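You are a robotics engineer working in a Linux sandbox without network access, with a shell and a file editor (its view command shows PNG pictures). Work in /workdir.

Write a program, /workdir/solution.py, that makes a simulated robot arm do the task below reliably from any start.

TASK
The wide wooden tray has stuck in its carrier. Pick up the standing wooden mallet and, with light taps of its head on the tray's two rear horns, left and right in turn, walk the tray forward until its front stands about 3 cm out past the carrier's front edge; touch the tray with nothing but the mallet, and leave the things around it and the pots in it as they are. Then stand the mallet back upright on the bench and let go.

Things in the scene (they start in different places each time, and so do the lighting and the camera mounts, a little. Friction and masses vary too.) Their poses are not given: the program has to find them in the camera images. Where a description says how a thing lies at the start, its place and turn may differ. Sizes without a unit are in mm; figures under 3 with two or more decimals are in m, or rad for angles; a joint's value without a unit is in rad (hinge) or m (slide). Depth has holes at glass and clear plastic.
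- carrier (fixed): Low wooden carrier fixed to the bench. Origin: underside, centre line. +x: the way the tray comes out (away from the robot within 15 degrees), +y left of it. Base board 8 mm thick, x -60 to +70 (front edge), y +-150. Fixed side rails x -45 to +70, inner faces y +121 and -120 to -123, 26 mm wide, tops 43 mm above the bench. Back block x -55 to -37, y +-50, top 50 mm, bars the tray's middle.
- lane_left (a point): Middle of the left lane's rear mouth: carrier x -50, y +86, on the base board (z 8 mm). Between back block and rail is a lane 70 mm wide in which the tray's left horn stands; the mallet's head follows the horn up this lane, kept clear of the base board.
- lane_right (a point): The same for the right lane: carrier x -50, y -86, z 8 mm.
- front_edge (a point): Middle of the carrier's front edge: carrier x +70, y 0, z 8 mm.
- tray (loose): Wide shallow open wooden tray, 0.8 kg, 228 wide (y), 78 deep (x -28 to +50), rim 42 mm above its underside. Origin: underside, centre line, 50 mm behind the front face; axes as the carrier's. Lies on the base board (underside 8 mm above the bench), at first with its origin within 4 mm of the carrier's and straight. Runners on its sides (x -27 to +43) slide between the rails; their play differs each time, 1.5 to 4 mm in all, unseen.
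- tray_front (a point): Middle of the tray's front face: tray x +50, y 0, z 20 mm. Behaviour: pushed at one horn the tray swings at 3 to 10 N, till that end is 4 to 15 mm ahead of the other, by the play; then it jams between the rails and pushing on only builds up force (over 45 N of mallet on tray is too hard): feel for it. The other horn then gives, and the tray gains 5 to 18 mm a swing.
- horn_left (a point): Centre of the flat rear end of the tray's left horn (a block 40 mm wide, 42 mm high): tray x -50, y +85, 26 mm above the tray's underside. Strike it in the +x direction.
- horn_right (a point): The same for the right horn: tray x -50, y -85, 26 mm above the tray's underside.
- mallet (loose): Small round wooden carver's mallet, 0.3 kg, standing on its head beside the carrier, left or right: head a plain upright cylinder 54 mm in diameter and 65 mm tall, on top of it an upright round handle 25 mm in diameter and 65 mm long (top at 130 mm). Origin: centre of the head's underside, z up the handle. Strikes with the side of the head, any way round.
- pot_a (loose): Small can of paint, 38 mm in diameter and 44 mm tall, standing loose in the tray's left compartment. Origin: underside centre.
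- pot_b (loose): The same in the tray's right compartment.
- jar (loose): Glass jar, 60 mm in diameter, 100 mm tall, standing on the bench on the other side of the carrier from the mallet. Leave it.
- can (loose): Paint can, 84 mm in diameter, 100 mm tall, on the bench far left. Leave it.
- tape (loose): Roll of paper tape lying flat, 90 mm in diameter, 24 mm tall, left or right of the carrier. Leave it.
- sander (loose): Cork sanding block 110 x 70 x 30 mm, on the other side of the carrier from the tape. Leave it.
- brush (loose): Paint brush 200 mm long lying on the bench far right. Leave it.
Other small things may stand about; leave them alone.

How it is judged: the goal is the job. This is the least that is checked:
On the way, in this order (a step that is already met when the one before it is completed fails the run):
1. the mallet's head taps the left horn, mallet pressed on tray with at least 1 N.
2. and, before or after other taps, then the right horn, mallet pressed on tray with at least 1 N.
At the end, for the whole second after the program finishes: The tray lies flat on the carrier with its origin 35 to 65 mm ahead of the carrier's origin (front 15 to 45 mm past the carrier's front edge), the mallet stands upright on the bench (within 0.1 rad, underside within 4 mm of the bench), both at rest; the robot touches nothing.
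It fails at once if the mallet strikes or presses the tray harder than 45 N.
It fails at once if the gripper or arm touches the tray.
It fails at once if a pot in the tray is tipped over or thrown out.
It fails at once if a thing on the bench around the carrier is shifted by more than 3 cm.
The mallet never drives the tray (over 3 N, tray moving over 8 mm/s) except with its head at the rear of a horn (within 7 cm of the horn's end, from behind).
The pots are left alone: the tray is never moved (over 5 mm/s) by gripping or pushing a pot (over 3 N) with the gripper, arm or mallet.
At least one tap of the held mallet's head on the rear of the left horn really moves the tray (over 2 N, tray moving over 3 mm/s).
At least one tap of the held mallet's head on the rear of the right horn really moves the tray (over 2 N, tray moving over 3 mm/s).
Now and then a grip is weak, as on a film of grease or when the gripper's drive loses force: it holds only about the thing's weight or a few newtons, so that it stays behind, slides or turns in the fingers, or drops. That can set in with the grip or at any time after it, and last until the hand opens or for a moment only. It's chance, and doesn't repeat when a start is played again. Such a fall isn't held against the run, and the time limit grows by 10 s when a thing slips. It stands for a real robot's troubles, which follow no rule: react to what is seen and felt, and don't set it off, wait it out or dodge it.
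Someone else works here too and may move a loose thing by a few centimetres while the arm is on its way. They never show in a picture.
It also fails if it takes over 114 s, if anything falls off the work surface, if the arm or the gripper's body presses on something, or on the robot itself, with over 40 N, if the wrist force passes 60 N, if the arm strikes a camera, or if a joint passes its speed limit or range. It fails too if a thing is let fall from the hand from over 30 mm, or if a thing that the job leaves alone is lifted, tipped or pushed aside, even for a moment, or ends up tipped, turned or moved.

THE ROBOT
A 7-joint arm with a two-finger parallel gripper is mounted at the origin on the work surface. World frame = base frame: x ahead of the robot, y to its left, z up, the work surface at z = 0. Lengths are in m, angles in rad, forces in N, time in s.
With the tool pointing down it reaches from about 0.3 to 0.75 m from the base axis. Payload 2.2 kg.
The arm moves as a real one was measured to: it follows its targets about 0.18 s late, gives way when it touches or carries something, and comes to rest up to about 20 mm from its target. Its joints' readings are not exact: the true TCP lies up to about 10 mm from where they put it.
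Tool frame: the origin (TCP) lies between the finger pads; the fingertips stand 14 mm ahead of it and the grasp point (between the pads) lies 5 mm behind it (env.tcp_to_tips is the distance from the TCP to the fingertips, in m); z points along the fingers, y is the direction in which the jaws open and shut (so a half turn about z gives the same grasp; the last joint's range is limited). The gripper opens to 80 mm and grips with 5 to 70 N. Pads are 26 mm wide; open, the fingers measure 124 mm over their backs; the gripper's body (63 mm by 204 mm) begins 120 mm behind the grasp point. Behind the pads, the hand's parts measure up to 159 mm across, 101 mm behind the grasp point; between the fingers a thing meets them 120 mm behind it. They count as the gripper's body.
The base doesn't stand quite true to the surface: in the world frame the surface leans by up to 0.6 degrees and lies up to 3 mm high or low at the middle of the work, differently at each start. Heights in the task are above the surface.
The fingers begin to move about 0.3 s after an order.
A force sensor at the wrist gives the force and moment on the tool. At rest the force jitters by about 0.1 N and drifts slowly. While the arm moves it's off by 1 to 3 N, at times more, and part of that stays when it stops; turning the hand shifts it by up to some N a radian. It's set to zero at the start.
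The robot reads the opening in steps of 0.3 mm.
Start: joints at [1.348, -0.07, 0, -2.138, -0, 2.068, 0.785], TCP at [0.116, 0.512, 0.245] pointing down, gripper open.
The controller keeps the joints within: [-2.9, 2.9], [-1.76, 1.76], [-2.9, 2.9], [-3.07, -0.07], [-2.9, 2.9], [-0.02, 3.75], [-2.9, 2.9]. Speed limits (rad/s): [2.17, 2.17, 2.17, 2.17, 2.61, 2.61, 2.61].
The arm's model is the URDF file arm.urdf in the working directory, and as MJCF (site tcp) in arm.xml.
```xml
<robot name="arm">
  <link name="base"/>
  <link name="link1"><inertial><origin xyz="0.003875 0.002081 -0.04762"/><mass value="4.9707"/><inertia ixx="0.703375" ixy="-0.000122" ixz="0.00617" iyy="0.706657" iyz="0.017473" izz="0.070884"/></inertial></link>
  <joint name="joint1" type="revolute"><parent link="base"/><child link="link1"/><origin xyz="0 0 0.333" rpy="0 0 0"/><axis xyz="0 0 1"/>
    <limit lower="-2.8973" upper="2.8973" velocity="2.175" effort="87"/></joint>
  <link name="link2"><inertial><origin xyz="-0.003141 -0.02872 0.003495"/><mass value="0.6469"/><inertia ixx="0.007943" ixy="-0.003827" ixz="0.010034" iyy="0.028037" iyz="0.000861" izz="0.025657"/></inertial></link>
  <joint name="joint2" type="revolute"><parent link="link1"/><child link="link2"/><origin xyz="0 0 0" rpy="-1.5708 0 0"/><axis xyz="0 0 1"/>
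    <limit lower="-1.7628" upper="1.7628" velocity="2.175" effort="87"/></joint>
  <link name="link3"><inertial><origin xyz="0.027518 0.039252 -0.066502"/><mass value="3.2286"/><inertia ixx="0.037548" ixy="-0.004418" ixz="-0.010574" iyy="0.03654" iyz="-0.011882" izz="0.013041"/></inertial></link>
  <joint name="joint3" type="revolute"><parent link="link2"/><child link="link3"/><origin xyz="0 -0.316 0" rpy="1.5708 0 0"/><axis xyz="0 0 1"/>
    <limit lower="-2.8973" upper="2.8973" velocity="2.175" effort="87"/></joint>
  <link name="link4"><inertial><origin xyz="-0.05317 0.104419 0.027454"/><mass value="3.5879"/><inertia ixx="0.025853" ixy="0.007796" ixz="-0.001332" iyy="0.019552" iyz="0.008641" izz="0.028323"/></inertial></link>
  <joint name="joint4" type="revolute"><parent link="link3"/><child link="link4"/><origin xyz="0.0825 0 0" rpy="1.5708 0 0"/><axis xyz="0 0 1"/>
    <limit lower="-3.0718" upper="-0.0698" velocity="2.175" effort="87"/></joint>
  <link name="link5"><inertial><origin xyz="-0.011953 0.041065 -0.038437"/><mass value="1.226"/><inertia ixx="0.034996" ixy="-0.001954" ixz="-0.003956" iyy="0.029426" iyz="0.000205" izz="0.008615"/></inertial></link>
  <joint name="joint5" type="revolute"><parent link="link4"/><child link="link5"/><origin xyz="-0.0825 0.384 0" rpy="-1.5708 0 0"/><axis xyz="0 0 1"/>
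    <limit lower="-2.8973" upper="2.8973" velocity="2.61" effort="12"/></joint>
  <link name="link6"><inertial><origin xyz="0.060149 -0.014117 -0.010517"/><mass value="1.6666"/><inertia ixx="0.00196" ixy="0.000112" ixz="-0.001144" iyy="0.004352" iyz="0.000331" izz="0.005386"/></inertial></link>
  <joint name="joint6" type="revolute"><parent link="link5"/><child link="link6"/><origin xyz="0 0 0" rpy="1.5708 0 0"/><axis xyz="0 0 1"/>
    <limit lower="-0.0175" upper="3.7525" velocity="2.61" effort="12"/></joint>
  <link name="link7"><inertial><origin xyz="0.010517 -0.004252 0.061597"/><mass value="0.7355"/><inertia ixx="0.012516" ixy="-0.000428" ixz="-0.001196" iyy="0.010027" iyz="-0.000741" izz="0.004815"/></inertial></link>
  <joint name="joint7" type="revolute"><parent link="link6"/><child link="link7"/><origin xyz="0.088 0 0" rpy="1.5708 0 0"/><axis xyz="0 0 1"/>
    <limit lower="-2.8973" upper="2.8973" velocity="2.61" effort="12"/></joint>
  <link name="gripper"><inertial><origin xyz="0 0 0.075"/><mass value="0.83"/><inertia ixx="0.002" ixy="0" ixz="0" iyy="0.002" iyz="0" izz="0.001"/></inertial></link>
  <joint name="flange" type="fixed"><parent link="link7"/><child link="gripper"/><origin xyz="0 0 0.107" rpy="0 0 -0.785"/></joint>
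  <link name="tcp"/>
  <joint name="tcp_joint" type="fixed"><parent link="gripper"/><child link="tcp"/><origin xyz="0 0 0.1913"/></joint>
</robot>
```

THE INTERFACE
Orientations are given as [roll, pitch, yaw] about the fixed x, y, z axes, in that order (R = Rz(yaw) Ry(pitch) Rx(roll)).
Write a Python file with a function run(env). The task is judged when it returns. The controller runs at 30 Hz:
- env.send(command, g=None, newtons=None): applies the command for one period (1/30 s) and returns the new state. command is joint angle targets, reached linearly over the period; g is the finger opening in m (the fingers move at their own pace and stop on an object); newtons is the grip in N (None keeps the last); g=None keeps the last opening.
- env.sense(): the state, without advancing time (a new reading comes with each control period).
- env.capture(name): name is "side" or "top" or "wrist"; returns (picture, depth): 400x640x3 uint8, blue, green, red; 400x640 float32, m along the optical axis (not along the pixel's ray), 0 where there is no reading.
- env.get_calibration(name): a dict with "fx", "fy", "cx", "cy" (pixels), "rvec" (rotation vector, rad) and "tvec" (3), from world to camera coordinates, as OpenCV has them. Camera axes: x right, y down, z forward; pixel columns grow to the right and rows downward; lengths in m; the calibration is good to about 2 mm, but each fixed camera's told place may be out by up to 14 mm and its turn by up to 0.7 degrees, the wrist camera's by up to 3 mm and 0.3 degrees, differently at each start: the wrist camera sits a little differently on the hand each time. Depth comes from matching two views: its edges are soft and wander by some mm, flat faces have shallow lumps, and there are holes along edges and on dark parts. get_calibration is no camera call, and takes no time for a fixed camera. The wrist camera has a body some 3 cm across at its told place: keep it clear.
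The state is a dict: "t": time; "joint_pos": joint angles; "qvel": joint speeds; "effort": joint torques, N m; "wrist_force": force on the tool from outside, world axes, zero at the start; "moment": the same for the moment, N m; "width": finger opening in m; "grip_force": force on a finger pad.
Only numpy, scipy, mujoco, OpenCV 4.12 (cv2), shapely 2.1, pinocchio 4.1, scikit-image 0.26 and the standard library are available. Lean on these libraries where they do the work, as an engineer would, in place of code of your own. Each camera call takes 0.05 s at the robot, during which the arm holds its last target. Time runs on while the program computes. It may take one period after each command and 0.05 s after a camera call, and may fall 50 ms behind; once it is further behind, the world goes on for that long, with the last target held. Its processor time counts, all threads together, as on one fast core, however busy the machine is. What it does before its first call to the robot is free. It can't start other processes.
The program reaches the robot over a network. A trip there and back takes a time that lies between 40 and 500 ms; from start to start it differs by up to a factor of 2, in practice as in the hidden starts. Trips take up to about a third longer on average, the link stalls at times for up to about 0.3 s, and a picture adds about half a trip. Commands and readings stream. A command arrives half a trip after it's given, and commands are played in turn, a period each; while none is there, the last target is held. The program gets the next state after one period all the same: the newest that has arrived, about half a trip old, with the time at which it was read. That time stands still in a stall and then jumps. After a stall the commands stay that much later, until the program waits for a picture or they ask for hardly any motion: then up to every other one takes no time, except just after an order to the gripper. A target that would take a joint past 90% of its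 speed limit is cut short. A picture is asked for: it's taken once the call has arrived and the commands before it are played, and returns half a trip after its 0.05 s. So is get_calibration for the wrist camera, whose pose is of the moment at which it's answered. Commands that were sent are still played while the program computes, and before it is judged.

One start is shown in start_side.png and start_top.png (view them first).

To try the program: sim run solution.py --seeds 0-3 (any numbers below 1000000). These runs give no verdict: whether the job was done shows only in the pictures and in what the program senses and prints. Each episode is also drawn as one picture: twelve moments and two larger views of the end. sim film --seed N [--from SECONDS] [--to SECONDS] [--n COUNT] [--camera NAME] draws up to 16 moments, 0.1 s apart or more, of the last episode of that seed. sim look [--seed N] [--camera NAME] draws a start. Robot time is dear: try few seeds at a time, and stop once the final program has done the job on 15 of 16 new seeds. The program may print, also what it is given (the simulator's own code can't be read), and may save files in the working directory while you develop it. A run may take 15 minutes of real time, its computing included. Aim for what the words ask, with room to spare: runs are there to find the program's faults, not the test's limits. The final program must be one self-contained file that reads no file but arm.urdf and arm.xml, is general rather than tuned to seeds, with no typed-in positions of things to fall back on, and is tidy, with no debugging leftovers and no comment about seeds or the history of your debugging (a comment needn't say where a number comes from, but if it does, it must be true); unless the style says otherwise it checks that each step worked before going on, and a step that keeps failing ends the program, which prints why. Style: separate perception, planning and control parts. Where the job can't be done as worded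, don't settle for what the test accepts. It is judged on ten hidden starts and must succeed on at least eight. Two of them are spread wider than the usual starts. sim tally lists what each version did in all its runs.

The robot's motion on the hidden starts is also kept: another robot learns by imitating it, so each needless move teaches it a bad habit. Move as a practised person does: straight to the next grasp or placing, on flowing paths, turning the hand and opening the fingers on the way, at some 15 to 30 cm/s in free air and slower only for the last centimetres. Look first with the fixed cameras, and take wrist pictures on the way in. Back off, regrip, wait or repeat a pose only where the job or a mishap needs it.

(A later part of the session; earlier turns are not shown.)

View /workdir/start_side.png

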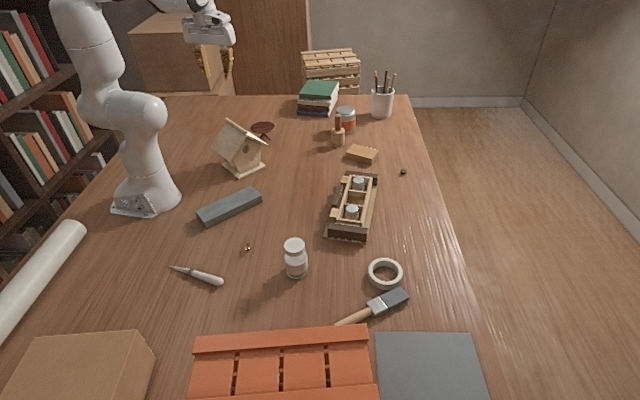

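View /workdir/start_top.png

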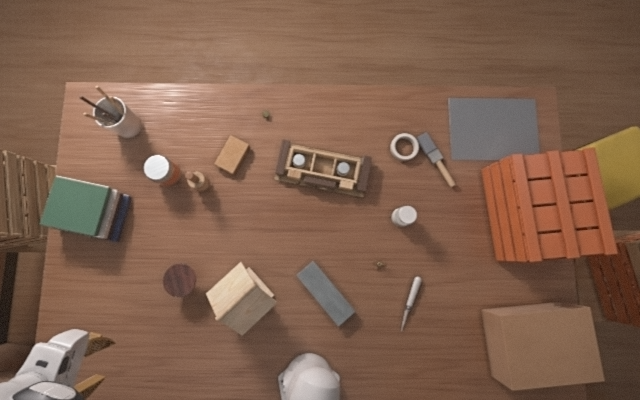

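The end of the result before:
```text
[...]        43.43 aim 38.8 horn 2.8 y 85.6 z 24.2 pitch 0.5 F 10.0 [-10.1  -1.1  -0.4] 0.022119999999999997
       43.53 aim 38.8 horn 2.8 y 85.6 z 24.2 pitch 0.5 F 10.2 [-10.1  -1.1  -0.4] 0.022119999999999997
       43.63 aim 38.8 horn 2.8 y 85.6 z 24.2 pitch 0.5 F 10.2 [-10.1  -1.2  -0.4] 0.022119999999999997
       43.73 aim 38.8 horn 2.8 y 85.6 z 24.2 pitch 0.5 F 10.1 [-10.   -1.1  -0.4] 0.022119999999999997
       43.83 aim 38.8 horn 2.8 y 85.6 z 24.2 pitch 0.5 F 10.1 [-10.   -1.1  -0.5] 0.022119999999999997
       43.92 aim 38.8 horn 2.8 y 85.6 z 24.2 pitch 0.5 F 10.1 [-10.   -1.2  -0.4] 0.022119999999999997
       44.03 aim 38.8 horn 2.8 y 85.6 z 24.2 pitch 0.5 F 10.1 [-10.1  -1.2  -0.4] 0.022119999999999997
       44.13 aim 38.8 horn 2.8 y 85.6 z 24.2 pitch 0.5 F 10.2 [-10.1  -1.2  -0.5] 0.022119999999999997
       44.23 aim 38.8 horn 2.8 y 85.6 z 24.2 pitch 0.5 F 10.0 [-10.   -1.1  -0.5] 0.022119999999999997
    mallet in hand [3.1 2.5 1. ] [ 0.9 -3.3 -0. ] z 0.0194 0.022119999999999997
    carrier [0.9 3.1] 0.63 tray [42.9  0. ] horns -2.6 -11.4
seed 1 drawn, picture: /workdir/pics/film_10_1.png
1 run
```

```bash
cd /workdir; cat > dev/t2.py <<'E'
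import sys;sys.path.insert(0,'.')
from solution import *
import pickle,glob,time
np.set_printoptions(precision=1,suppress=True,linewidth=170)
class Env:
    tcp_to_tips=.014
    def sense(s):return s.s
    def get_calibration(s,n):return s.cal
    def capture(s,n):return s.pic
rows=[]
for f,jaw in zip(sorted(glob.glob('data/log_*'))[:2],(0,np.pi/2)):
    log=pickle.load(open(f,'rb'));e=Env();e.s=log[0][1];e.cal=[l[2] for l in log if l[0]=='cal' and l[1]=='wrist'][0]
    arm=Arm(e);eyes=Eyes(e,arm);H=pose((0,0,.085),(0,0,jaw))@pose(rotvec=(np.pi,0,0));ims=[]
    for i,l in enumerate(log):
        if l[0]=='cap' and l[1]=='wrist':
            e.pic=l[2];e.s=log[i+1][1];P=eyes.look();B=fit_bench(P);P=apply(inv(B),P);g=inv(B)@arm.measured()@inv(H);ims.append(l[2][0])
            m=fit_mallet(P[P[:,2]>.062],g)
            if m is not None:d=inv(g)@m;print(d[:3,3]*1e3,np.degrees(Rotation.from_matrix(d[:3,:3]).as_rotvec()))
    rows.append(np.vstack([ims[2],ims[4],ims[-1]]))
    S=[l for l in log if l[0]=='send']
    k=[i for i,l in enumerate(S) if l[2]]
    for i in k[1:3]:print([(round(l[3]['width']*1e3),round(l[3]['grip_force'])) for l in S[i:i+48:2]])
cv2.imwrite('pics/a.png',np.hstack(rows))
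E
python dev/t2.py
```

View /workdir/pics/a.png

```text
[1.2 1.6 1.7] [ 0.1 -0.2  0. ]
[1.2 1.4 1.8] [ 0.2 -0.3  0. ]
[1.3 1.4 1.7] [ 0.1 -0.3 -0. ]
[1.  1.2 1.7] [-0.1 -0.2  0. ]
[(70, 0), (70, 0), (70, 0), (70, 0), (70, 0), (70, 0), (70, 0), (70, 0), (70, 0), (70, 0), (70, 0), (70, 0), (69, 0), (63, 0), (57, 0), (50, 0), (44, 0), (39, 0), (30, 0), (24, 7), (22, 70), (22, 70), (22, 70), (22, 70)]
[(22, 70), (22, 70), (22, 70), (22, 70), (22, 70), (22, 70), (22, 70), (22, 70), (22, 70), (22, 70), (22, 70), (22, 70), (22, 70), (22, 70), (22, 70), (24, 2), (30, 0), (34, 0), (43, 0), (49, 0), (57, 0), (63, 0), (68, 0), (70, 0)]
[-3.8  0.7  1. ] [-0.1 -0.2  0. ]
[-4.   0.5  1. ] [-0.2  0.1 -0. ]
[-3.9  0.6  0.9] [-0.1 -0.  -0. ]
[-3.7  0.7  1. ] [-0.1 -0.2 -0. ]
[-3.9  1.1  0.9] [ 0.1 -0.   0. ]
[-3.6  0.7  1. ] [-0.2 -0.3 -0. ]
[-4.   0.9  0.9] [-0.  0. -0.]
[(70, 0), (70, 0), (70, 0), (70, 0), (70, 0), (70, 0), (70, 0), (70, 0), (70, 0), (68, 0), (63, 0), (56, 0), (49, 0), (44, 0), (36, 1), (29, 0), (24, 7), (22, 70), (22, 70), (22, 70), (22, 70), (22, 70), (22, 70), (22, 70)]
[(22, 70), (22, 70), (22, 70), (22, 70), (22, 70), (22, 70), (22, 70), (22, 70), (22, 70), (24, 2), (30, 0), (36, 0), (42, 0), (49, 0), (55, 0), (63, 0), (68, 0), (70, 0), (70, 0), (70, 0), (70, 0), (70, 0), (70, 0), (70, 0)]
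```

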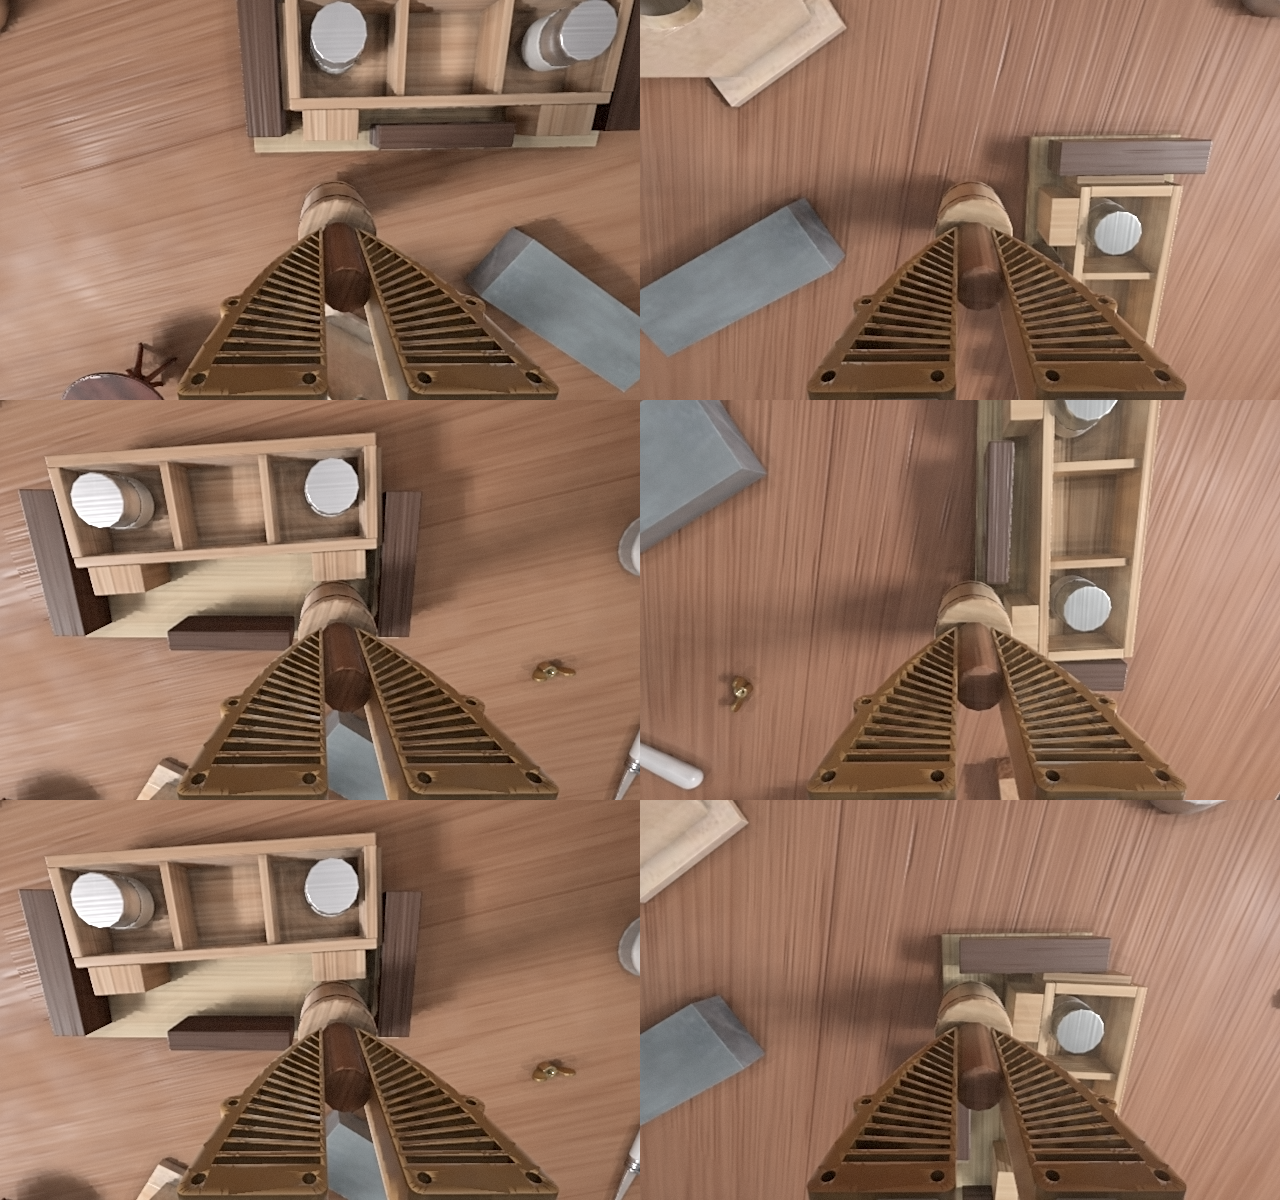

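```bash
cd /workdir; python - <<'E'
s=open('solution.py').read()
def between(a,b,new):
    global s
    i=s.index(a);j=s.index(b,i) if b else len(s);s=s[:i]+new+s[j:]
def rep(a,b):
    global s
    assert s.count(a)==1,a
    s=s.replace(a,b)
rep('HORN_X, HORN_Y, LANE_Y = -0.050, 0.085, 0.086\n','HORN_X, HORN_Y = -0.050, 0.085\nPOT_TOP = 0.058\n')
between('def fit_carrier_and_tray','class Eyes','''def fit_carrier_and_tray(points, tray_x):
    """From points in the assumed carrier frame: that frame's correction, and the tray's pose in it."""
    x, y, z = points.T
    near = points[(x > -0.08) & (x < 0.135) & (np.abs(y) < 0.17) & (z < POT_TOP - 0.004)]
    if len(near) < 2000:
        raise Failure("the carrier is not in view")
    few, many = thinned(near[near[:, 2] > 0.004], 400), thinned(near, 2000)

    def distance(p, sample):
        local = apply(inv(flat_pose(*p[:3])), sample)
        return np.minimum.reduce([local[:, 2], box_distance(local, CARRIER_BOXES),
                                  box_distance(apply(inv(flat_pose(p[3], 0, p[4])), local), TRAY_BOXES)])

    def cost(p):
        return np.minimum(np.abs(distance(p, few)), 0.006).mean()

    shifts = np.arange(-0.016, 0.0161, 0.004)
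    p = min(([dx, dy, 0, tray_x, 0] for dx, dy in product(shifts, shifts)), key=cost)
    p = min(([dx, p[1], 0, tray_x + p[0] - dx + ahead, 0] for dx, ahead in product(shifts, shifts)), key=cost)
    p = robust_fit(lambda p: distance(p, many), p)
    if np.mean(np.abs(distance(p, many[many[:, 2] > 0.035])) < 0.003) < 0.7:
        raise Failure("the carrier and tray do not look as they should")
    return flat_pose(*p[:3]), flat_pose(p[3], 0, p[4])


def fit_mallet(points, guesses):
    """Pose of the mallet close to the best of the guesses, or None if the points there are no mallet."""
    sample = thinned(points, 3000)
    found = max(guesses, key=lambda g: np.exp(-(mallet_distance(apply(inv(g), sample)) / 0.005) ** 2).sum())
    middle = pose((0, 0, HEAD_HEIGHT))

    def change(p):
        return middle @ pose(p[:3], (p[3], p[4], 0)) @ inv(middle)

    for reach in (0.015, 0.007):
        local = apply(inv(found), points)
        near = thinned(local[mallet_distance(local) < reach], 700)
        if len(near) < 150:
            return None
        found = found @ change(robust_fit(lambda p: mallet_distance(apply(inv(change(p)), near)), np.zeros(5)))
    local = apply(inv(found), points)
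    distance = mallet_distance(local)
    on = np.abs(distance) < 0.0025
    on_head = on & (np.hypot(local[:, 0], local[:, 1]) > HANDLE_RADIUS + 0.004)
    return found if on_head.sum() > 150 and on.sum() > 0.75 * np.sum(distance < 0.005) else None


def off_the_carrier(points, horn_x):
    """The points, in the carrier's frame, that belong neither to the bench nor to the carrier and its load."""
    boxes = np.r_[CARRIER_BOXES, [(horn_x, 0.125, -0.12, 0.12, POT_TOP)]]
    points = points[points[:, 2] > BOARD[4] + 0.005]
    return points[(points[:, 2] > POT_TOP + 0.004) | (box_distance(points, boxes) > 0.005)]


def find_held_mallet(points, expected):
    """Pose of a mallet between the fingers, which may have slid or turned from where it is expected."""
    grip = pose((0, 0, GRIP_HEIGHT))
    turns = (-0.4, -0.2, 0, 0.2, 0.4)
    guesses = [expected @ grip @ pose(rotvec=(a, b, 0)) @ pose((0, 0, -slide)) @ inv(grip)
               for a, b, slide in product(turns, turns, (0, 0.012, 0.024))]
    near = np.linalg.norm(points - apply(expected, HEAD_HEIGHT * UP), axis=1) < 0.1
    return fit_mallet(points[near], guesses)


def find_standing_mallet(points, near, reach):
    """Pose of a mallet that stands within reach of a place, found by the top of its handle."""
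    points = points[np.linalg.norm(points[:, :2] - near[:2], axis=1) < reach + HEAD_RADIUS]
    tops = points[np.abs(points[:, 2] - MALLET_HEIGHT - 0.002) < 0.01]
    if len(tops) < 30:
        return None
    return fit_mallet(points, [pose(top - MALLET_HEIGHT * UP) for top in thinned(tops, 80)])


''')
rep('MALLET_WEIGHT = 2.9\n',"MALLET_WEIGHT = 2.9\nGRIP_HEIGHT = 0.085          # TCP above the mallet's underside: the fingertips just clear the head\n")
between('JAW_YAW = 0.0','def arc_length','''HOVER_HEIGHT = 0.185         # TCP above the bench for a look at the standing mallet
LANE_HEIGHT = 0.021          # the head's underside above the bench: so low that a mallet that slips stays standing
CARRY_HEIGHT = 0.026
LANE_Y = 0.087
VIEW_X = -0.105              # the head's place behind a lane for the first close look at the carrier
TRAVEL_SPEED, CARRY_SPEED, LANE_SPEED, TAP_SPEED, LANDING_SPEED = 0.30, 0.24, 0.15, 0.06, 0.04
ACCELERATION = 0.7
# The jaws close along the line of the taps, so that a finger, not friction, backs the handle.
HAND_ON_MALLET = pose((0, 0, GRIP_HEIGHT), (0, 0, np.pi / 2)) @ pose(rotvec=(np.pi, 0, 0))


''')
rep('''def bezier(''','''def rounded(*pieces):
    """A path through points and paths in turn, with its corners rounded."""
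    path = np.pad(resampled(np.vstack(pieces)), ((12, 12), (0, 0)), "reflect", reflect_type="odd")
    return resampled(ndimage.gaussian_filter1d(path, 2.5, axis=0)[12:-12])


def bezier(''')
between('def head_floor','def reach_path','''def head_floor(path, clutter):
    """Least height of the head's underside along a path for it, and the fingers above it, to clear the clutter."""
    top = clutter.top_near(path, HEAD_RADIUS + 0.008)
    return np.maximum(np.where(top > 0, top + 0.014, 0), clutter.top_near(path, 0.052) - 0.06)


def free_turn(place, clutter):
    """The least turn of the hand about a standing mallet that leaves room for the open fingers."""
    def obstruction(yaw):
        fingers = place[:2] + np.outer((-0.055, -0.03, 0.03, 0.055), (np.cos(yaw), np.sin(yaw)))
        return max(clutter.top_near(fingers, 0.024).max(), 0.06)

    return min(np.radians((0, -20, 20, -40, 40, -60, -80, -100)), key=obstruction)


''')
between('def carry_path','def lane_turn','''def lane_of(place):
    """The lane that the head is in or just behind, or None."""
    in_line = abs(abs(place[1]) - LANE_Y) < 0.02 and place[0] > VIEW_X - 0.02
    return (LEFT if place[1] > 0 else RIGHT) if in_line else None


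def carry_path(start, end, clutter):
    """Low path of the head between two places: out of its lane, round the carrier's rear, round or over clutter."""
    leaving = lane_of(start) is not None and start[0] > BOARD[0] - HEAD_RADIUS
    first = np.r_[BOARD[0] - HEAD_RADIUS, start[1:]] if leaving else start
    quarter = (end - first) / 4
    best = (np.inf, None)
    for a, b in product(np.arange(0.02 if leaving else -0.04, 0.201, 0.02), np.arange(-0.04, 0.201, 0.02)):
        path = bezier(first, first + quarter * (not leaving) - (a, 0, 0), end - quarter - (b, 0, 0), end)
        s = arc_length(path)
        gap = box_distance(path * (1, 1, 0), np.array([BOARD])) - HEAD_RADIUS
        wanted = np.minimum(0.016, np.minimum(gap[0] + 0.3 * s, gap[-1] + 0.3 * (s[-1] - s)))
        floor = np.maximum(head_floor(path, clutter), (POT_TOP + 0.015) * (gap < wanted - 0.002))
        cost = s[-1] + 6 * max(0, (floor - path[:, 2]).max())
        if cost < best[0]:
            best = (cost, (path, floor))
    return rounded(start, lifted_over(*best[1]))


''')
between('def tap_path','# ------------------------------------------------------------------- control','''def tap_path(start, side, horns, clutter):
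    """Path of the head from its place, in or behind either lane, up to the horn on one side."""
    end = lane_point(side, horns[side] - HEAD_RADIUS)
    if lane_of(start) == side:
        path = resampled([lane_point(side, start[0]), end])
    else:
        way_out = lane_turn(-side, min(horns[-side], start[0] + HEAD_RADIUS))
        path = rounded(lane_point(-side, start[0]), way_out, lane_turn(side, horns[side])[::-1], end)
    path = lifted_over(path, head_floor(path, clutter))
    s = arc_length(path)
    fade = np.clip(s / max(min(s[-1], 0.04), 1e-6), 0, 1)
    return path + np.outer(1 - fade ** 2 * (3 - 2 * fade), start - path[0])


def head_speeds(path):
    """Speed limits along a path of the head: brisk in the open, slower in a lane and near the bench."""
    in_lane = np.interp(path[:, 0], (-0.09, -0.07), (CARRY_SPEED, LANE_SPEED))
    speed = np.where(np.abs(path[:, 1]) < BOARD[3], in_lane, CARRY_SPEED)
    return np.minimum(speed, np.interp(path[:, 2], (0.006, 0.016), (LANDING_SPEED, CARRY_SPEED)))


def poses_along(points, start, end):
    """Poses at the points, turning evenly from the start pose's orientation to the end pose's."""
    turn = Rotation.from_matrix(end[:3, :3] @ start[:3, :3].T).as_rotvec()
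    share = np.linspace(0, 1, len(points) + 1)[1:, None]
    poses = np.tile(np.eye(4), (len(points), 1, 1))
    poses[:, :3, :3] = Rotation.from_rotvec(turn * share ** 2 * (3 - 2 * share)).as_matrix() @ start[:3, :3]
    poses[:, :3, 3] = points
    return poses


def trajectory(path, start, end, speed, end_speed=0.0):
    """One pose a period along a path, taking longer if the hand has far to turn."""
    points = timed(path, speed, end_speed)
    periods = int(Rotation.from_matrix(end[:3, :3] @ start[:3, :3].T).magnitude() / TURN_SPEED * RATE)
    if periods > len(points):
        at = np.linspace(0, len(points), periods + 1)[1:]
        points = np.stack([np.interp(at, np.arange(len(points) + 1), c) for c in np.r_[path[:1], points].T], axis=1)
    return poses_along(points, start, end)


''')
rep("ACCELERATION = 0.7\n","ACCELERATION, TURN_SPEED = 0.7, 0.8\n")
between('    def step(self, target','        speed = (q - self','''    def brace(self, force, lever):
        """Expect to push with a force at a lever from the TCP, and give way only along its line. Fades unless renewed."""
        self.push, self.lever = force, lever

    def bracing(self, J, stiffness):
        if np.linalg.norm(self.push) < 0.01:
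            return np.zeros(7)
        J = np.r_[J[:3] + np.cross(J[3:].T, self.lever).T, J[3:]]
        give = J @ np.linalg.solve(stiffness, J[:3].T @ self.push)
        give[:3] -= self.push * (give[:3] @ self.push) / (self.push @ self.push)
        return np.linalg.pinv(J) @ give

    def step(self, target):
        """One period towards a pose of the TCP."""
        self.target = target
        self.q, J = self.solve(target)
        stiffness = self.JOINT_STIFFNESS + J.T @ self.TCP_STIFFNESS @ J
        steady = np.linalg.solve(stiffness, self.BIAS + J[2] * self.load) + self.bracing(J, stiffness)
        self.push = self.push * 0.85
        self.recent.append(np.r_[self.q, steady])
        q, steady = np.split(self.SMOOTHING @ np.array(self.recent), 2)
''')
between('        torque += self.data.qfrc_inverse',None,'''        torque = self.data.qfrc_inverse + self.FRICTION * np.tanh(speed / 0.02)
        torque += (self.JOINT_DAMPING + J.T @ self.TCP_DAMPING @ J) @ speed
        self.state = self.env.send(q + steady + np.linalg.solve(stiffness, torque), **self.fingers)
        self.fingers = {}
        self.forces.append(self.state["wrist_force"])

    def hold(self, seconds):
        for _ in range(round(seconds * RATE)):
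            self.step(self.target)

    def settle(self):
        """Come to rest on the last target."""
        while np.abs(self.last_speed).max() > 1e-3:
            self.step(self.target)
        self.step(self.target)


# ----------------------------------------------------------------------- job

GOAL_X, GOAL_SLACK = 0.050, 0.006      # the tray's origin when its front stands 3 cm out
MAX_SKEW = 0.016                       # one horn ahead of the other
OPENING, GRIP_FORCE = 0.070, 70
FINGER_DELAY, FINGER_SPEED = 0.3, 0.1
ARM_GIVE, HAND_GIVE = 0.002, 0.0004    # m/N along a tap: what the joints' readings show, and what they don't
JAM_FORCE = 12.5
MAX_TAPS, MAX_MISHAPS = 24, 8


class Alarm(Exception):
    """Something felt wrong: stop and look."""


class Slip(Exception):
    """The mallet is not where it should be."""

    def __init__(self, reason, mallet=None):
        super().__init__(reason)
        self.mallet = mallet


class Job:
    """The steps of the job, and what is known of the scene. All places are in the carrier's frame."""

    def __init__(self, env):
        self.arm = Arm(env)
        self.eyes = Eyes(env, self.arm)
        heights = self.eyes.survey()
        self.carrier = search_carrier(heights)
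        mallet = search_standing_mallet(heights, self.carrier)
        self.clutter = Clutter(heights, self.carrier, mallet)
        self.relief = HeightMap(apply(inv(self.carrier), heights.points()), (-0.5, -0.8), (200, 400))
        self.home = np.r_[mallet[:2], 0]        # where the mallet stood, in the robot's frame
        self.held = inv(HAND_ON_MALLET)         # the mallet's pose in the hand, or where a grasp would have it
        self.holding = False
        self.rest_force = np.zeros(3)
        self.horns = {LEFT: HORN_X, RIGHT: HORN_X}
        self.tray_seen = self.tray_out = False
        self.side, self.taps = LEFT, 0

    def run(self):
        mallet, in_doubt = self.approach(), False
        for _ in range(MAX_MISHAPS):
            try:
                if not self.holding:
                    self.pick_up(mallet)
                elif in_doubt:
                    self.ease_off()
                    self.inspect()
                self.walk_tray()
                self.put_back()
                break
            except Alarm as alarm:
                print(f"{self.arm.state['t']:.1f} s: {alarm}")
                in_doubt = True
            except Slip as slip:
                print(f"{self.arm.state['t']:.1f} s: {slip}")
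                mallet = self.recover(slip.mallet)
        else:
            raise Failure("the mallet keeps slipping or catching")
        if not self.tray_out:
            raise Failure(f"the tray is not out after {self.taps} taps")
        print(f"Done in {self.taps} taps: the tray stands {(self.tray_x() + 0.05 - BOARD[1]) * 1000:.0f} mm out")

    # Moving, feeling and looking

    def planned(self):
        return inv(self.carrier) @ self.arm.target @ self.held

    def actual(self):
        return inv(self.carrier) @ self.arm.measured() @ self.held

    def tray_x(self):
        return (self.horns[LEFT] + self.horns[RIGHT]) / 2 - HORN_X

    def resistance(self):
        return (self.rest_force - self.arm.force()) @ self.carrier[:3, 0]

    def step(self, mallet, watched=True):
        self.arm.step(self.carrier @ mallet @ inv(self.held))
        if self.holding and watched:
            self.feel()

    def move(self, path, speed, end=np.eye(4), end_speed=0.0, watched=True):
        for mallet in trajectory(path, self.planned(), end, speed, end_speed):
            self.step(mallet, watched)

    def grip_is_firm(self):
        state = self.arm.state
        return state["grip_force"] > GRIP_FORCE / 2 and abs(state["width"] - 2 * HANDLE_RADIUS) < 0.005

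    def feel(self):
        """Follow the horn that the head is driving; elsewhere, watch the mallet's weight and for knocks."""
        if not self.grip_is_firm():
            raise Alarm("the grip has weakened")
        head = self.actual()
        front = apply(head, 0.03 * UP)[0] + HEAD_RADIUS
        side = lane_of(head[:3, 3])
        if side and front > self.horns[side] - 0.008:
            gain = max(0, front - HAND_GIVE * max(self.resistance(), 0) - self.horns[side])
            self.horns[side] += gain
            self.horns[-side] = max(self.horns[-side] + 0.1 * gain, self.horns[side] - MAX_SKEW)
        elif head[2, 3] > 0.012:
            change = self.arm.force(8) - self.rest_force
            if change[2] > 0.7 * MALLET_WEIGHT:
                raise Alarm("the mallet's weight is gone")
            if np.linalg.norm(change) > 7:
                raise Alarm("the mallet has caught on something")
            self.rest_force = self.rest_force + change / (1.5 * RATE)

    def shift_frame(self, change, points):
        self.carrier = self.carrier @ change
        return apply(inv(change), points)

    def look(self):
        """Stop and take a wrist picture; lay the carrier's frame on the bench as seen from here."""
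        self.arm.settle()
        points = apply(inv(self.carrier), self.eyes.look())
        return self.shift_frame(fit_bench(points), points)

    def loose(self, points):
        return off_the_carrier(points, min(self.horns.values()))

    def inspect(self):
        """Check that the mallet hangs firmly in the hand and, at a lane, measure the carrier and the tray."""
        points = self.look()
        expected = self.actual()
        mallet = find_held_mallet(self.loose(points), expected)
        if mallet is None:
            raise Slip("the mallet is not in the hand")
        in_grasp = HAND_ON_MALLET @ inv(self.arm.measured()) @ self.carrier @ mallet
        handle = apply(in_grasp, GRIP_HEIGHT * UP) - GRIP_HEIGHT * UP
        if not self.grip_is_firm() or lean(in_grasp) > 0.06 or np.abs(handle).max() > 0.008:
            raise Slip("the mallet has slipped in the fingers", mallet)
        self.held = inv(HAND_ON_MALLET) @ in_grasp
        self.rest_force = self.arm.force(1)
        if lane_of(mallet[:3, 3]):
            points = points[mallet_distance(apply(inv(mallet), points)) > 0.006]
            change, tray = fit_carrier_and_tray(points, self.tray_x())
            self.shift_frame(change, points)
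            self.horns = {side: apply(tray, np.array([HORN_X, side * HORN_Y, 0]))[0] for side in (LEFT, RIGHT)}
            self.tray_seen, self.tray_out = True, self.tray_x() > GOAL_X - GOAL_SLACK

    # Steps

    def approach(self):
        """Bring the open hand over the mallet and return the mallet's pose as seen from there."""
        place = apply(inv(self.carrier), self.home)
        hover = pose(place + (HOVER_HEIGHT - GRIP_HEIGHT) * UP, free_turn(place, self.clutter) * UP)
        self.arm.grip(OPENING, GRIP_FORCE)
        self.move(reach_path(self.planned()[:3, 3], hover[:3, 3], inv(self.carrier)[:3, 3], self.clutter),
                  TRAVEL_SPEED, hover)
        points = self.look()
        points = self.shift_frame(flat_pose(*match_shift(self.relief, points, place), 0), points)
        mallet = find_standing_mallet(self.loose(points), place, 0.1)
        if mallet is None:
            raise Failure("the mallet is not to be seen from above it")
        self.home = apply(self.carrier, mallet[:3, 3])
        return mallet

    def pick_up(self, mallet):
        place, axis = mallet[:3, 3], mallet[:3, 2]
        turn = pose(rotvec=free_turn(place, self.clutter) * UP)
        grasp = pose(place, tilt_onto(UP, axis)) @ turn
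        start = self.planned()
        above = max(0, (start[:3, 3] - place) @ axis)
        path = bezier(start[:3, 3], place + 0.8 * above * axis, place + 0.6 * above * axis, place)
        poses = trajectory(path, start, grasp, np.interp(arc_length(path[::-1])[::-1], (0.01, 0.05), (0.08, 0.18)))
        lead = min(len(poses), round(0.2 * RATE))
        for i, target in enumerate(poses):
            if i == len(poses) - lead:
                self.arm.grip(0, GRIP_FORCE)
            self.step(target)
        self.arm.hold(FINGER_DELAY + (OPENING - 2 * HANDLE_RADIUS) / FINGER_SPEED + 0.1 - lead / RATE)
        self.holding, self.arm.load = True, MALLET_WEIGHT
        height = LANE_HEIGHT if lane_of(place) else CARRY_HEIGHT
        self.move(bezier(place, np.r_[place[:2], max(height, place[2] + 0.01)]), LANE_SPEED, turn, watched=False)
        self.inspect()

    def walk_tray(self):
        while not self.tray_out and self.taps < MAX_TAPS:
            start = self.planned()[:3, 3]
            if not (self.tray_seen and lane_of(start)):
                view = lane_point(self.side, VIEW_X)
                view[2] = max(view[2], head_floor(view[None], self.clutter)[0])
                path = carry_path(start, view, self.clutter)
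                self.move(path, head_speeds(path))
                self.inspect()
                continue
            before = self.horns[self.side]
            jammed = self.tap(self.side)
            gain = self.horns[self.side] - before
            self.side, self.taps = -self.side, self.taps + 1
            if not jammed or gain < 0.002 or self.tray_x() > GOAL_X - GOAL_SLACK:
                self.ease_off()
                self.inspect()

    def tap(self, side):
        """Swing to a horn and drive it until the tray jams (True) or the horn has gone far enough (False)."""
        path = tap_path(self.planned()[:3, 3], side, self.horns, self.clutter)
        self.move(path, head_speeds(path), end_speed=TAP_SPEED)
        other = self.horns[-side]
        stop = min(other + MAX_SKEW + 0.003, 2 * (GOAL_X + HORN_X) - other)
        aim = path[-1, 0] + HEAD_RADIUS
        for period in range(round(3.5 * RATE)):
            horn, felt = self.horns[side], self.resistance()
            if lane_of(self.actual()[:3, 3]) == side:
                if felt > JAM_FORCE:
                    return True
                if horn > stop - 0.002:
                    return False
            most = min(12 + 5 * period / RATE, 22)
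            give = ARM_GIVE + HAND_GIVE
            aim = max(aim, min(aim + TAP_SPEED / RATE, horn + give * most, stop + give * max(felt, 4)))
            self.arm.brace(0.75 * max(aim - horn, 0) / give * self.carrier[:3, 0], (0.03 - GRIP_HEIGHT) * UP)
            self.step(pose(lane_point(side, aim - HEAD_RADIUS)))
        return False

    def ease_off(self):
        """Draw the head just clear of the horn it presses on."""
        start = self.planned()[:3, 3]
        side = lane_of(start)
        if side:
            clear = self.horns[side] - HEAD_RADIUS - 0.006
            if np.linalg.norm(self.arm.force() - self.rest_force) > 5:
                clear = min(clear, self.actual()[0, 3] - 0.01)
            if start[0] > clear:
                self.move(bezier(start, np.r_[clear, start[1:]]), LANE_SPEED, watched=False)

    def put_back(self):
        """Stand the mallet where it stood, let go, and check from above that it stands."""
        home = apply(inv(self.carrier), self.home)
        path = carry_path(self.planned()[:3, 3], home + CARRY_HEIGHT * UP, self.clutter)
        path = rounded(path, home - 0.004 * UP)
        self.move(path, head_speeds(path), pose(rotvec=free_turn(home, self.clutter) * UP))
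        self.let_go()
        self.rise(HOVER_HEIGHT)
        mallet = find_standing_mallet(self.loose(self.look()), home, 0.05)
        if mallet is None or lean(mallet) > 0.05:
            raise Slip("the mallet does not stand upright")

    def let_go(self):
        self.holding, self.arm.load, self.held = False, 0.0, inv(HAND_ON_MALLET)
        self.arm.grip(OPENING, GRIP_FORCE)
        self.arm.hold(FINGER_DELAY + 0.25)

    def rise(self, height):
        start = self.planned()
        end = np.r_[start[:2, 3], max(start[2, 3], height - GRIP_HEIGHT)]
        upright = pose(rotvec=tilt_onto(start[:3, 2], UP)) @ start
        self.move(bezier(start[:3, 3], end), CARRY_SPEED, upright)

    def recover(self, mallet):
        """Let the slipped mallet stand where it is, open the hand, and return the pose to grasp it at afresh."""
        if mallet is not None:
            self.held = inv(self.arm.measured()) @ self.carrier @ mallet
            place = mallet[:3, 3]
            on_board = box_distance(place[None] * (1, 1, 0), np.array([BOARD]))[0] < HEAD_RADIUS - 0.003
            ground = np.r_[place[:2], min(place[2], BOARD[4] * on_board)]
            upright = pose(rotvec=tilt_onto(mallet[:3, 2], UP)) @ mallet
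            self.move(bezier(self.planned()[:3, 3], ground), 0.08, upright, watched=False)
            expected = self.planned()
            self.let_go()
            mallet = find_held_mallet(self.loose(self.look()), expected)
        elif self.holding:
            self.let_go()
        if mallet is None or lean(mallet) > 0.5:
            self.rise(HOVER_HEIGHT + 0.04)
            mallet = find_standing_mallet(self.loose(self.look()), self.planned()[:3, 3], 0.25)
        if mallet is None:
            raise Failure("the mallet is lost")
        return mallet


def run(env):
    try:
        Job(env).run()
    except Failure as reason:
        print("Stopped:", reason)
''')
rep("deque([np.zeros(3)] * 4, 4)","deque([np.zeros(3)] * 8, 8)")
rep("        self.load = 0.0\n","        self.load = 0.0\n        self.push, self.lever = np.zeros(3), np.zeros(3)\n")
rep('''    def force(self):
        return np.mean(self.forces, axis=0)''','''    def force(self, periods=3):
        return np.mean(list(self.forces)[-periods:], axis=0)''')
rep('''self.forces.extend([self.state["wrist_force"]] * 2)''','''self.forces.extend([self.state["wrist_force"]] * self.forces.maxlen)''')
rep('''"""Path of the TCP to a place over the mallet, bowed round the robot's base."""''','''"""Path of the empty hand, as the underside of a mallet in it would go, bowed round the robot's base."""''')
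rep("clutter.top_near(path, 0.07) + 0.045)","clutter.top_near(path, 0.07) + 0.045 - GRIP_HEIGHT)")
open('solution.py','w').write(s)
E
cat > dev/logtail.py <<'E'

_run = run
def run(env):
    import pickle, time, traceback
    np.set_printoptions(precision=1, suppress=True, linewidth=200)
    log = []; J = []; trace = []
    class Proxy:
        tcp_to_tips = env.tcp_to_tips
        def send(s, c, **k):
            k = FAULT(J[0], k) if 'FAULT' in globals() else k
            r = env.send(c, **k); log.append(('send', np.array(c), k, r, J[0].arm.last_q.copy()))
            j = J[0]; trace.append((r, j.planned(), j.actual(), j.rest_force.copy(), dict(j.horns), j.holding, j.taps)); return r
        def sense(s):
            r = env.sense(); log.append(('sense', r)); return r
        def capture(s, n):
            r = env.capture(n); log.append(('cap', n, r)); return r
        def get_calibration(s, n):
            r = env.get_calibration(n); log.append(('cal', n, r)); return r
    def wrap(name, f):
        o = getattr(Job, name)
        def g(self, *a, **k): return f(self, lambda: o(self, *a, **k), *a)
        setattr(Job, name, g)
    H = lambda j: np.array([j.horns[1], j.horns[-1]]) * 1e3
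    def w_init(j, call, *a): J.append(j); call()
    def w_app(j, call):
        c = j.carrier.copy(); h = apply(inv(c), j.home); r = call()
        print('carrier', c[:2, 3] * 1e3, round(np.degrees(c[1, 0])), 'reg', (j.carrier - c)[:2, 3] * 1e3, 'mallet', h[:2] * 1e3, 'moved', (r[:3, 3] - h) * 1e3, 'turn', round(free_turn(h, j.clutter), 1)); return r
    def w_ins(j, call):
        h, c = H(j), j.carrier.copy(); call(); d = HAND_ON_MALLET @ j.held
        print(' %.1f look held' % j.arm.state['t'], d[:3, 3] * 1e3, round(np.degrees(lean(d)), 1), 'carrier', (inv(c) @ j.carrier)[:2, 3] * 1e3, round(np.degrees((inv(c) @ j.carrier)[1, 0]), 1), 'felt', h, 'seen', H(j), 'head', j.actual()[:3, 3] * 1e3)
    def w_tap(j, call, side):
        n = len(trace); r = call(); A = np.array([t[2][:3, 3] for t in trace[n:]]) * 1e3; k = A[:, 0] > -70
        print(' %.1f tap' % j.arm.state['t'], side, r, H(j), 'z', A[:, 2].min().round(), A[:, 2].max().round(), '|y|', (np.abs(A[k, 1]).min().round(), np.abs(A[k, 1]).max().round()) if k.any() else '', sep=' '); return r
    wrap('__init__', w_init); wrap('approach', w_app); wrap('inspect', w_ins); wrap('tap', w_tap)
    np.set_printoptions(legacy='1.25')
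    name = 'data/log_%d.pkl' % (time.time() * 1000); print(name)
    try: _run(Proxy())
    except Exception: print(traceback.format_exc())
    finally: pickle.dump((log, trace), open(name, 'wb'))
E
mkdir -p data/old; mv data/log_* data/old; cat solution.py dev/logtail.py > dev/r.py; sim run dev/r.py --seeds 0-2
```

```text
seed 0: ran (48.26 s, 1.08 s of it while the program computed)
  peaks (forces smoothed over 0.04 s; joint_speed as a share of its limit): {'wrist_N': 12.1, 'joint_speed': 0.42}
  printed:
    data/log_1799220298765.pkl
    carrier [522.  50.] -15 reg [-10.8  -9.5] mallet [-31.2 240.1] moved [3.4 3.7 0.3] turn 0.0
     7.2 look held [-0.8  3.5  0.5] 0.4 carrier [-0. -0.] 0.0 felt [-50. -50.] seen [-50. -50.] head [-28.  248.1  26.5]
    9.4 s: the mallet has slipped in the fingers
     13.4 look held [-1.2  2.7 -0.3] 0.2 carrier [0.8 5.1] 1.3 felt [-50. -50.] seen [-47.8 -47.5] head [-109.8   78.8   22.3]
     17.4 tap 1 False [-38.9 -46.6] z 20.0 22.0 |y| (85.0, 87.0)
     18.9 look held [-1.6  2.6 -0.3] 0.3 carrier [-0.2 -0. ] -0.0 felt [-38.9 -46.6] seen [-37.4 -46.2] head [-76.5  85.7  21.6]
     23.6 tap -1 False [-35.7 -28.9] z 19.0 22.0 |y| (87.0, 88.0)
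     25.2 look held [-1.7  2.4 -0.3] 0.2 carrier [-0.5 -2.7] -0.6 felt [-35.7 -28.9] seen [-36.5 -27. ] head [-66.4 -85.4  22.7]
     30.0 tap 1 False [-19.6 -25.3] z 20.0 23.0 |y| (85.0, 88.0)
     31.6 look held [-1.8  2.7 -0.3] 0.3 carrier [1.2 2.2] 0.9 felt [-19.6 -25.3] seen [-14.7 -24.3] head [-56.9  84.9  19.8]
     36.6 tap -1 False [-12.9  -6.2] z 20.0 21.0 |y| (85.0, 89.0)
     38.1 look held [-1.9  2.7 -0.4] 0.4 carrier [-0.7 -2.3] -0.5 felt [-12.9  -6.2] seen [-12.7  -3.1] head [-43.  -86.3  22.4]
     40.8 tap 1 False [ 2.3 -1.6] z 20.0 22.0 |y| (84.0, 87.0)
     42.1 look held [-1.5  2.3 -0.3] 0.1 carrier [-0.4  1.8] -0.1 felt [ 2.3 -1.6] seen [ 6.4 -3. ] head [-33.7  84.7  19.4]
    Done in 5 taps: the tray stands 32 mm out
seed 1: ran (47.72 s, 1.27 s of it while the program computed)
  peaks (forces smoothed over 0.04 s; joint_speed as a share of its limit): {'wrist_N': 11.92, 'joint_speed': 0.39}
  printed:
    data/log_1799220298765.pkl
    carrier [586.  30.] 12 reg [ 13.6 -25.7] mallet [ -6.  222.1] moved [-3.1 -0.4  0.1] turn 0.0
     6.2 look held [-4.2  1.9  0. ] 0.3 carrier [0. 0.] 0.0 felt [-50. -50.] seen [-50. -50.] head [-12.6 223.5  26.3]
     8.2 look held [-3.7  1.8  0.1] 0.1 carrier [-2.3  0.8] 0.9 felt [-50. -50.] seen [-51.8 -51.5] head [-106.3   88.3   20.7]
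     12.1 tap 1 False [-43.3 -50.7] z 19.0 21.0 |y| (88.0, 88.0)
     13.3 look held [-3.9  1.8  0.1] 0.1 carrier [0.2 0. ] 0.0 felt [-43.3 -50.7] seen [-43.1 -51.3] head [-83.1  89.4  20.9]
     18.1 tap -1 False [-41.5 -35.2] z 19.0 21.0 |y| (84.0, 84.0)
     19.3 look held [-4.2  1.7 -0. ] 0.2 carrier [-1.9 -2.9] 0.5 felt [-41.5 -35.2] seen [-39.9 -33.3] head [-73.4 -81.8  21.2]
     24.1 tap 1 False [-21.6 -31.5] z 19.0 21.0 |y| (87.0, 88.0)
     25.2 look held [-3.5  1.7  0. ] 0.2 carrier [1.6 2.8] -0.4 felt [-21.6 -31.5] seen [-23.  -31.2] head [-62.8  85.2  18.7]
     30.2 tap -1 False [-21.4 -15. ] z 19.0 20.0 |y| (84.0, 87.0)
     31.4 look held [-4.   1.8  0.1] 0.1 carrier [-1.2 -2.9] 0.3 felt [-21.4 -15. ] seen [-20.9 -14.2] head [-54.3 -82.8  21.2]
     36.4 tap 1 False [ -0.7 -12.2] z 19.0 21.0 |y| (83.0, 88.0)
     37.5 look held [-3.9  1.8  0. ] 0.1 carrier [2.1 2.6] -0.2 felt [ -0.7 -12.2] seen [ -2.7 -13. ] head [-39.8  85.6  18.5]
     40.0 tap -1 False [-1.2  1.4] z 18.0 21.0 |y| (85.0, 87.0)
     41.0 look held [-4.2  1.8  0. ] 0.1 carrier [-2.8 -1.5] -0.5 felt [-1.2  1.4] seen [-2.4  7.6] head [-31.6 -86.   21. ]
    Done in 6 taps: the tray stands 33 mm out
seed 2: ran (54.88 s, 1.08 s of it while the program computed)
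  peaks (forces smoothed over 0.04 s; joint_speed as a share of its limit): {'wrist_N': 13.22, 'joint_speed': 0.4}; upsets: ['mallet was moved 19 mm at 4.6 s']
  printed:
    data/log_1799220298765.pkl
    carrier [ 502. -134.] -12 reg [ -7.2 -14.8] mallet [ -35.8 -216.2] moved [14.5  2.5 -0.1] turn 0.0
     8.3 look held [-1.  -1.2 -0.2] 0.6 carrier [0. 0.] -0.0 felt [-50. -50.] seen [-50. -50.] head [ -21.7 -213.    25.7]
     11.2 look held [-1.3 -1.1 -0.2] 0.2 carrier [-1.6  4.1] 0.2 felt [-50. -50.] seen [-49.2 -50. ] head [-103.6   85.1   16.2]
     15.1 tap 1 False [-43.6 -49.4] z 16.0 20.0 |y| (88.0, 88.0)
     16.6 look held [-1.3 -1.3 -0.2] 0.1 carrier [-0.1  0.4] 0.1 felt [-43.6 -49.4] seen [-42.8 -49.6] head [-82.6  86.5  21.2]
     20.8 tap -1 True [-41.5 -36.6] z 19.0 21.0 |y| (86.0, 86.0)
     25.8 tap 1 False [-28.4 -35.1] z 19.0 22.0 |y| (86.0, 89.0)
     27.2 look held [-1.7 -1.4 -0.1] 0.1 carrier [0.2 0.1] -0.2 felt [-28.4 -35.1] seen [-28.5 -35.3] head [-69.2  87.1  21.1]
     31.4 tap -1 True [-27.2 -22.3] z 19.0 21.0 |y| (86.0, 88.0)
     36.6 tap 1 False [-14.4 -20.7] z 19.0 21.0 |y| (85.0, 89.0)
     38.0 look held [-1.1 -1.2 -0.1] 0.3 carrier [-1.2 -0.1] -0.1 felt [-14.4 -20.7] seen [-12.7 -19. ] head [-52.8  87.9  21. ]
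     43.0 tap -1 False [-11.3  -4.8] z 19.0 21.0 |y| (84.0, 88.0)
     44.4 look held [-1.5 -1.5 -0.1] 0.1 carrier [ 0.3 -3.1] 0.7 felt [-11.3  -4.8] seen [-11.3  -5.4] head [-46.  -81.7  21.2]
     47.0 tap 1 False [ 4.7 -3.8] z 19.0 21.0 |y| (82.0, 90.0)
     48.2 look held [-1.6 -1.2 -0.2] 0.1 carrier [-0.5  3.2] -0.8 felt [ 4.7 -3.8] seen [ 4.  -3.6] head [-33.5  85.6  19. ]
    Done in 7 taps: the tray stands 30 mm out
seed 0 drawn, picture: /workdir/pics/film_13_0.png
seed 1 drawn, picture: /workdir/pics/film_13_1.png
seed 2 drawn, picture: /workdir/pics/film_13_2.png
3 run
```

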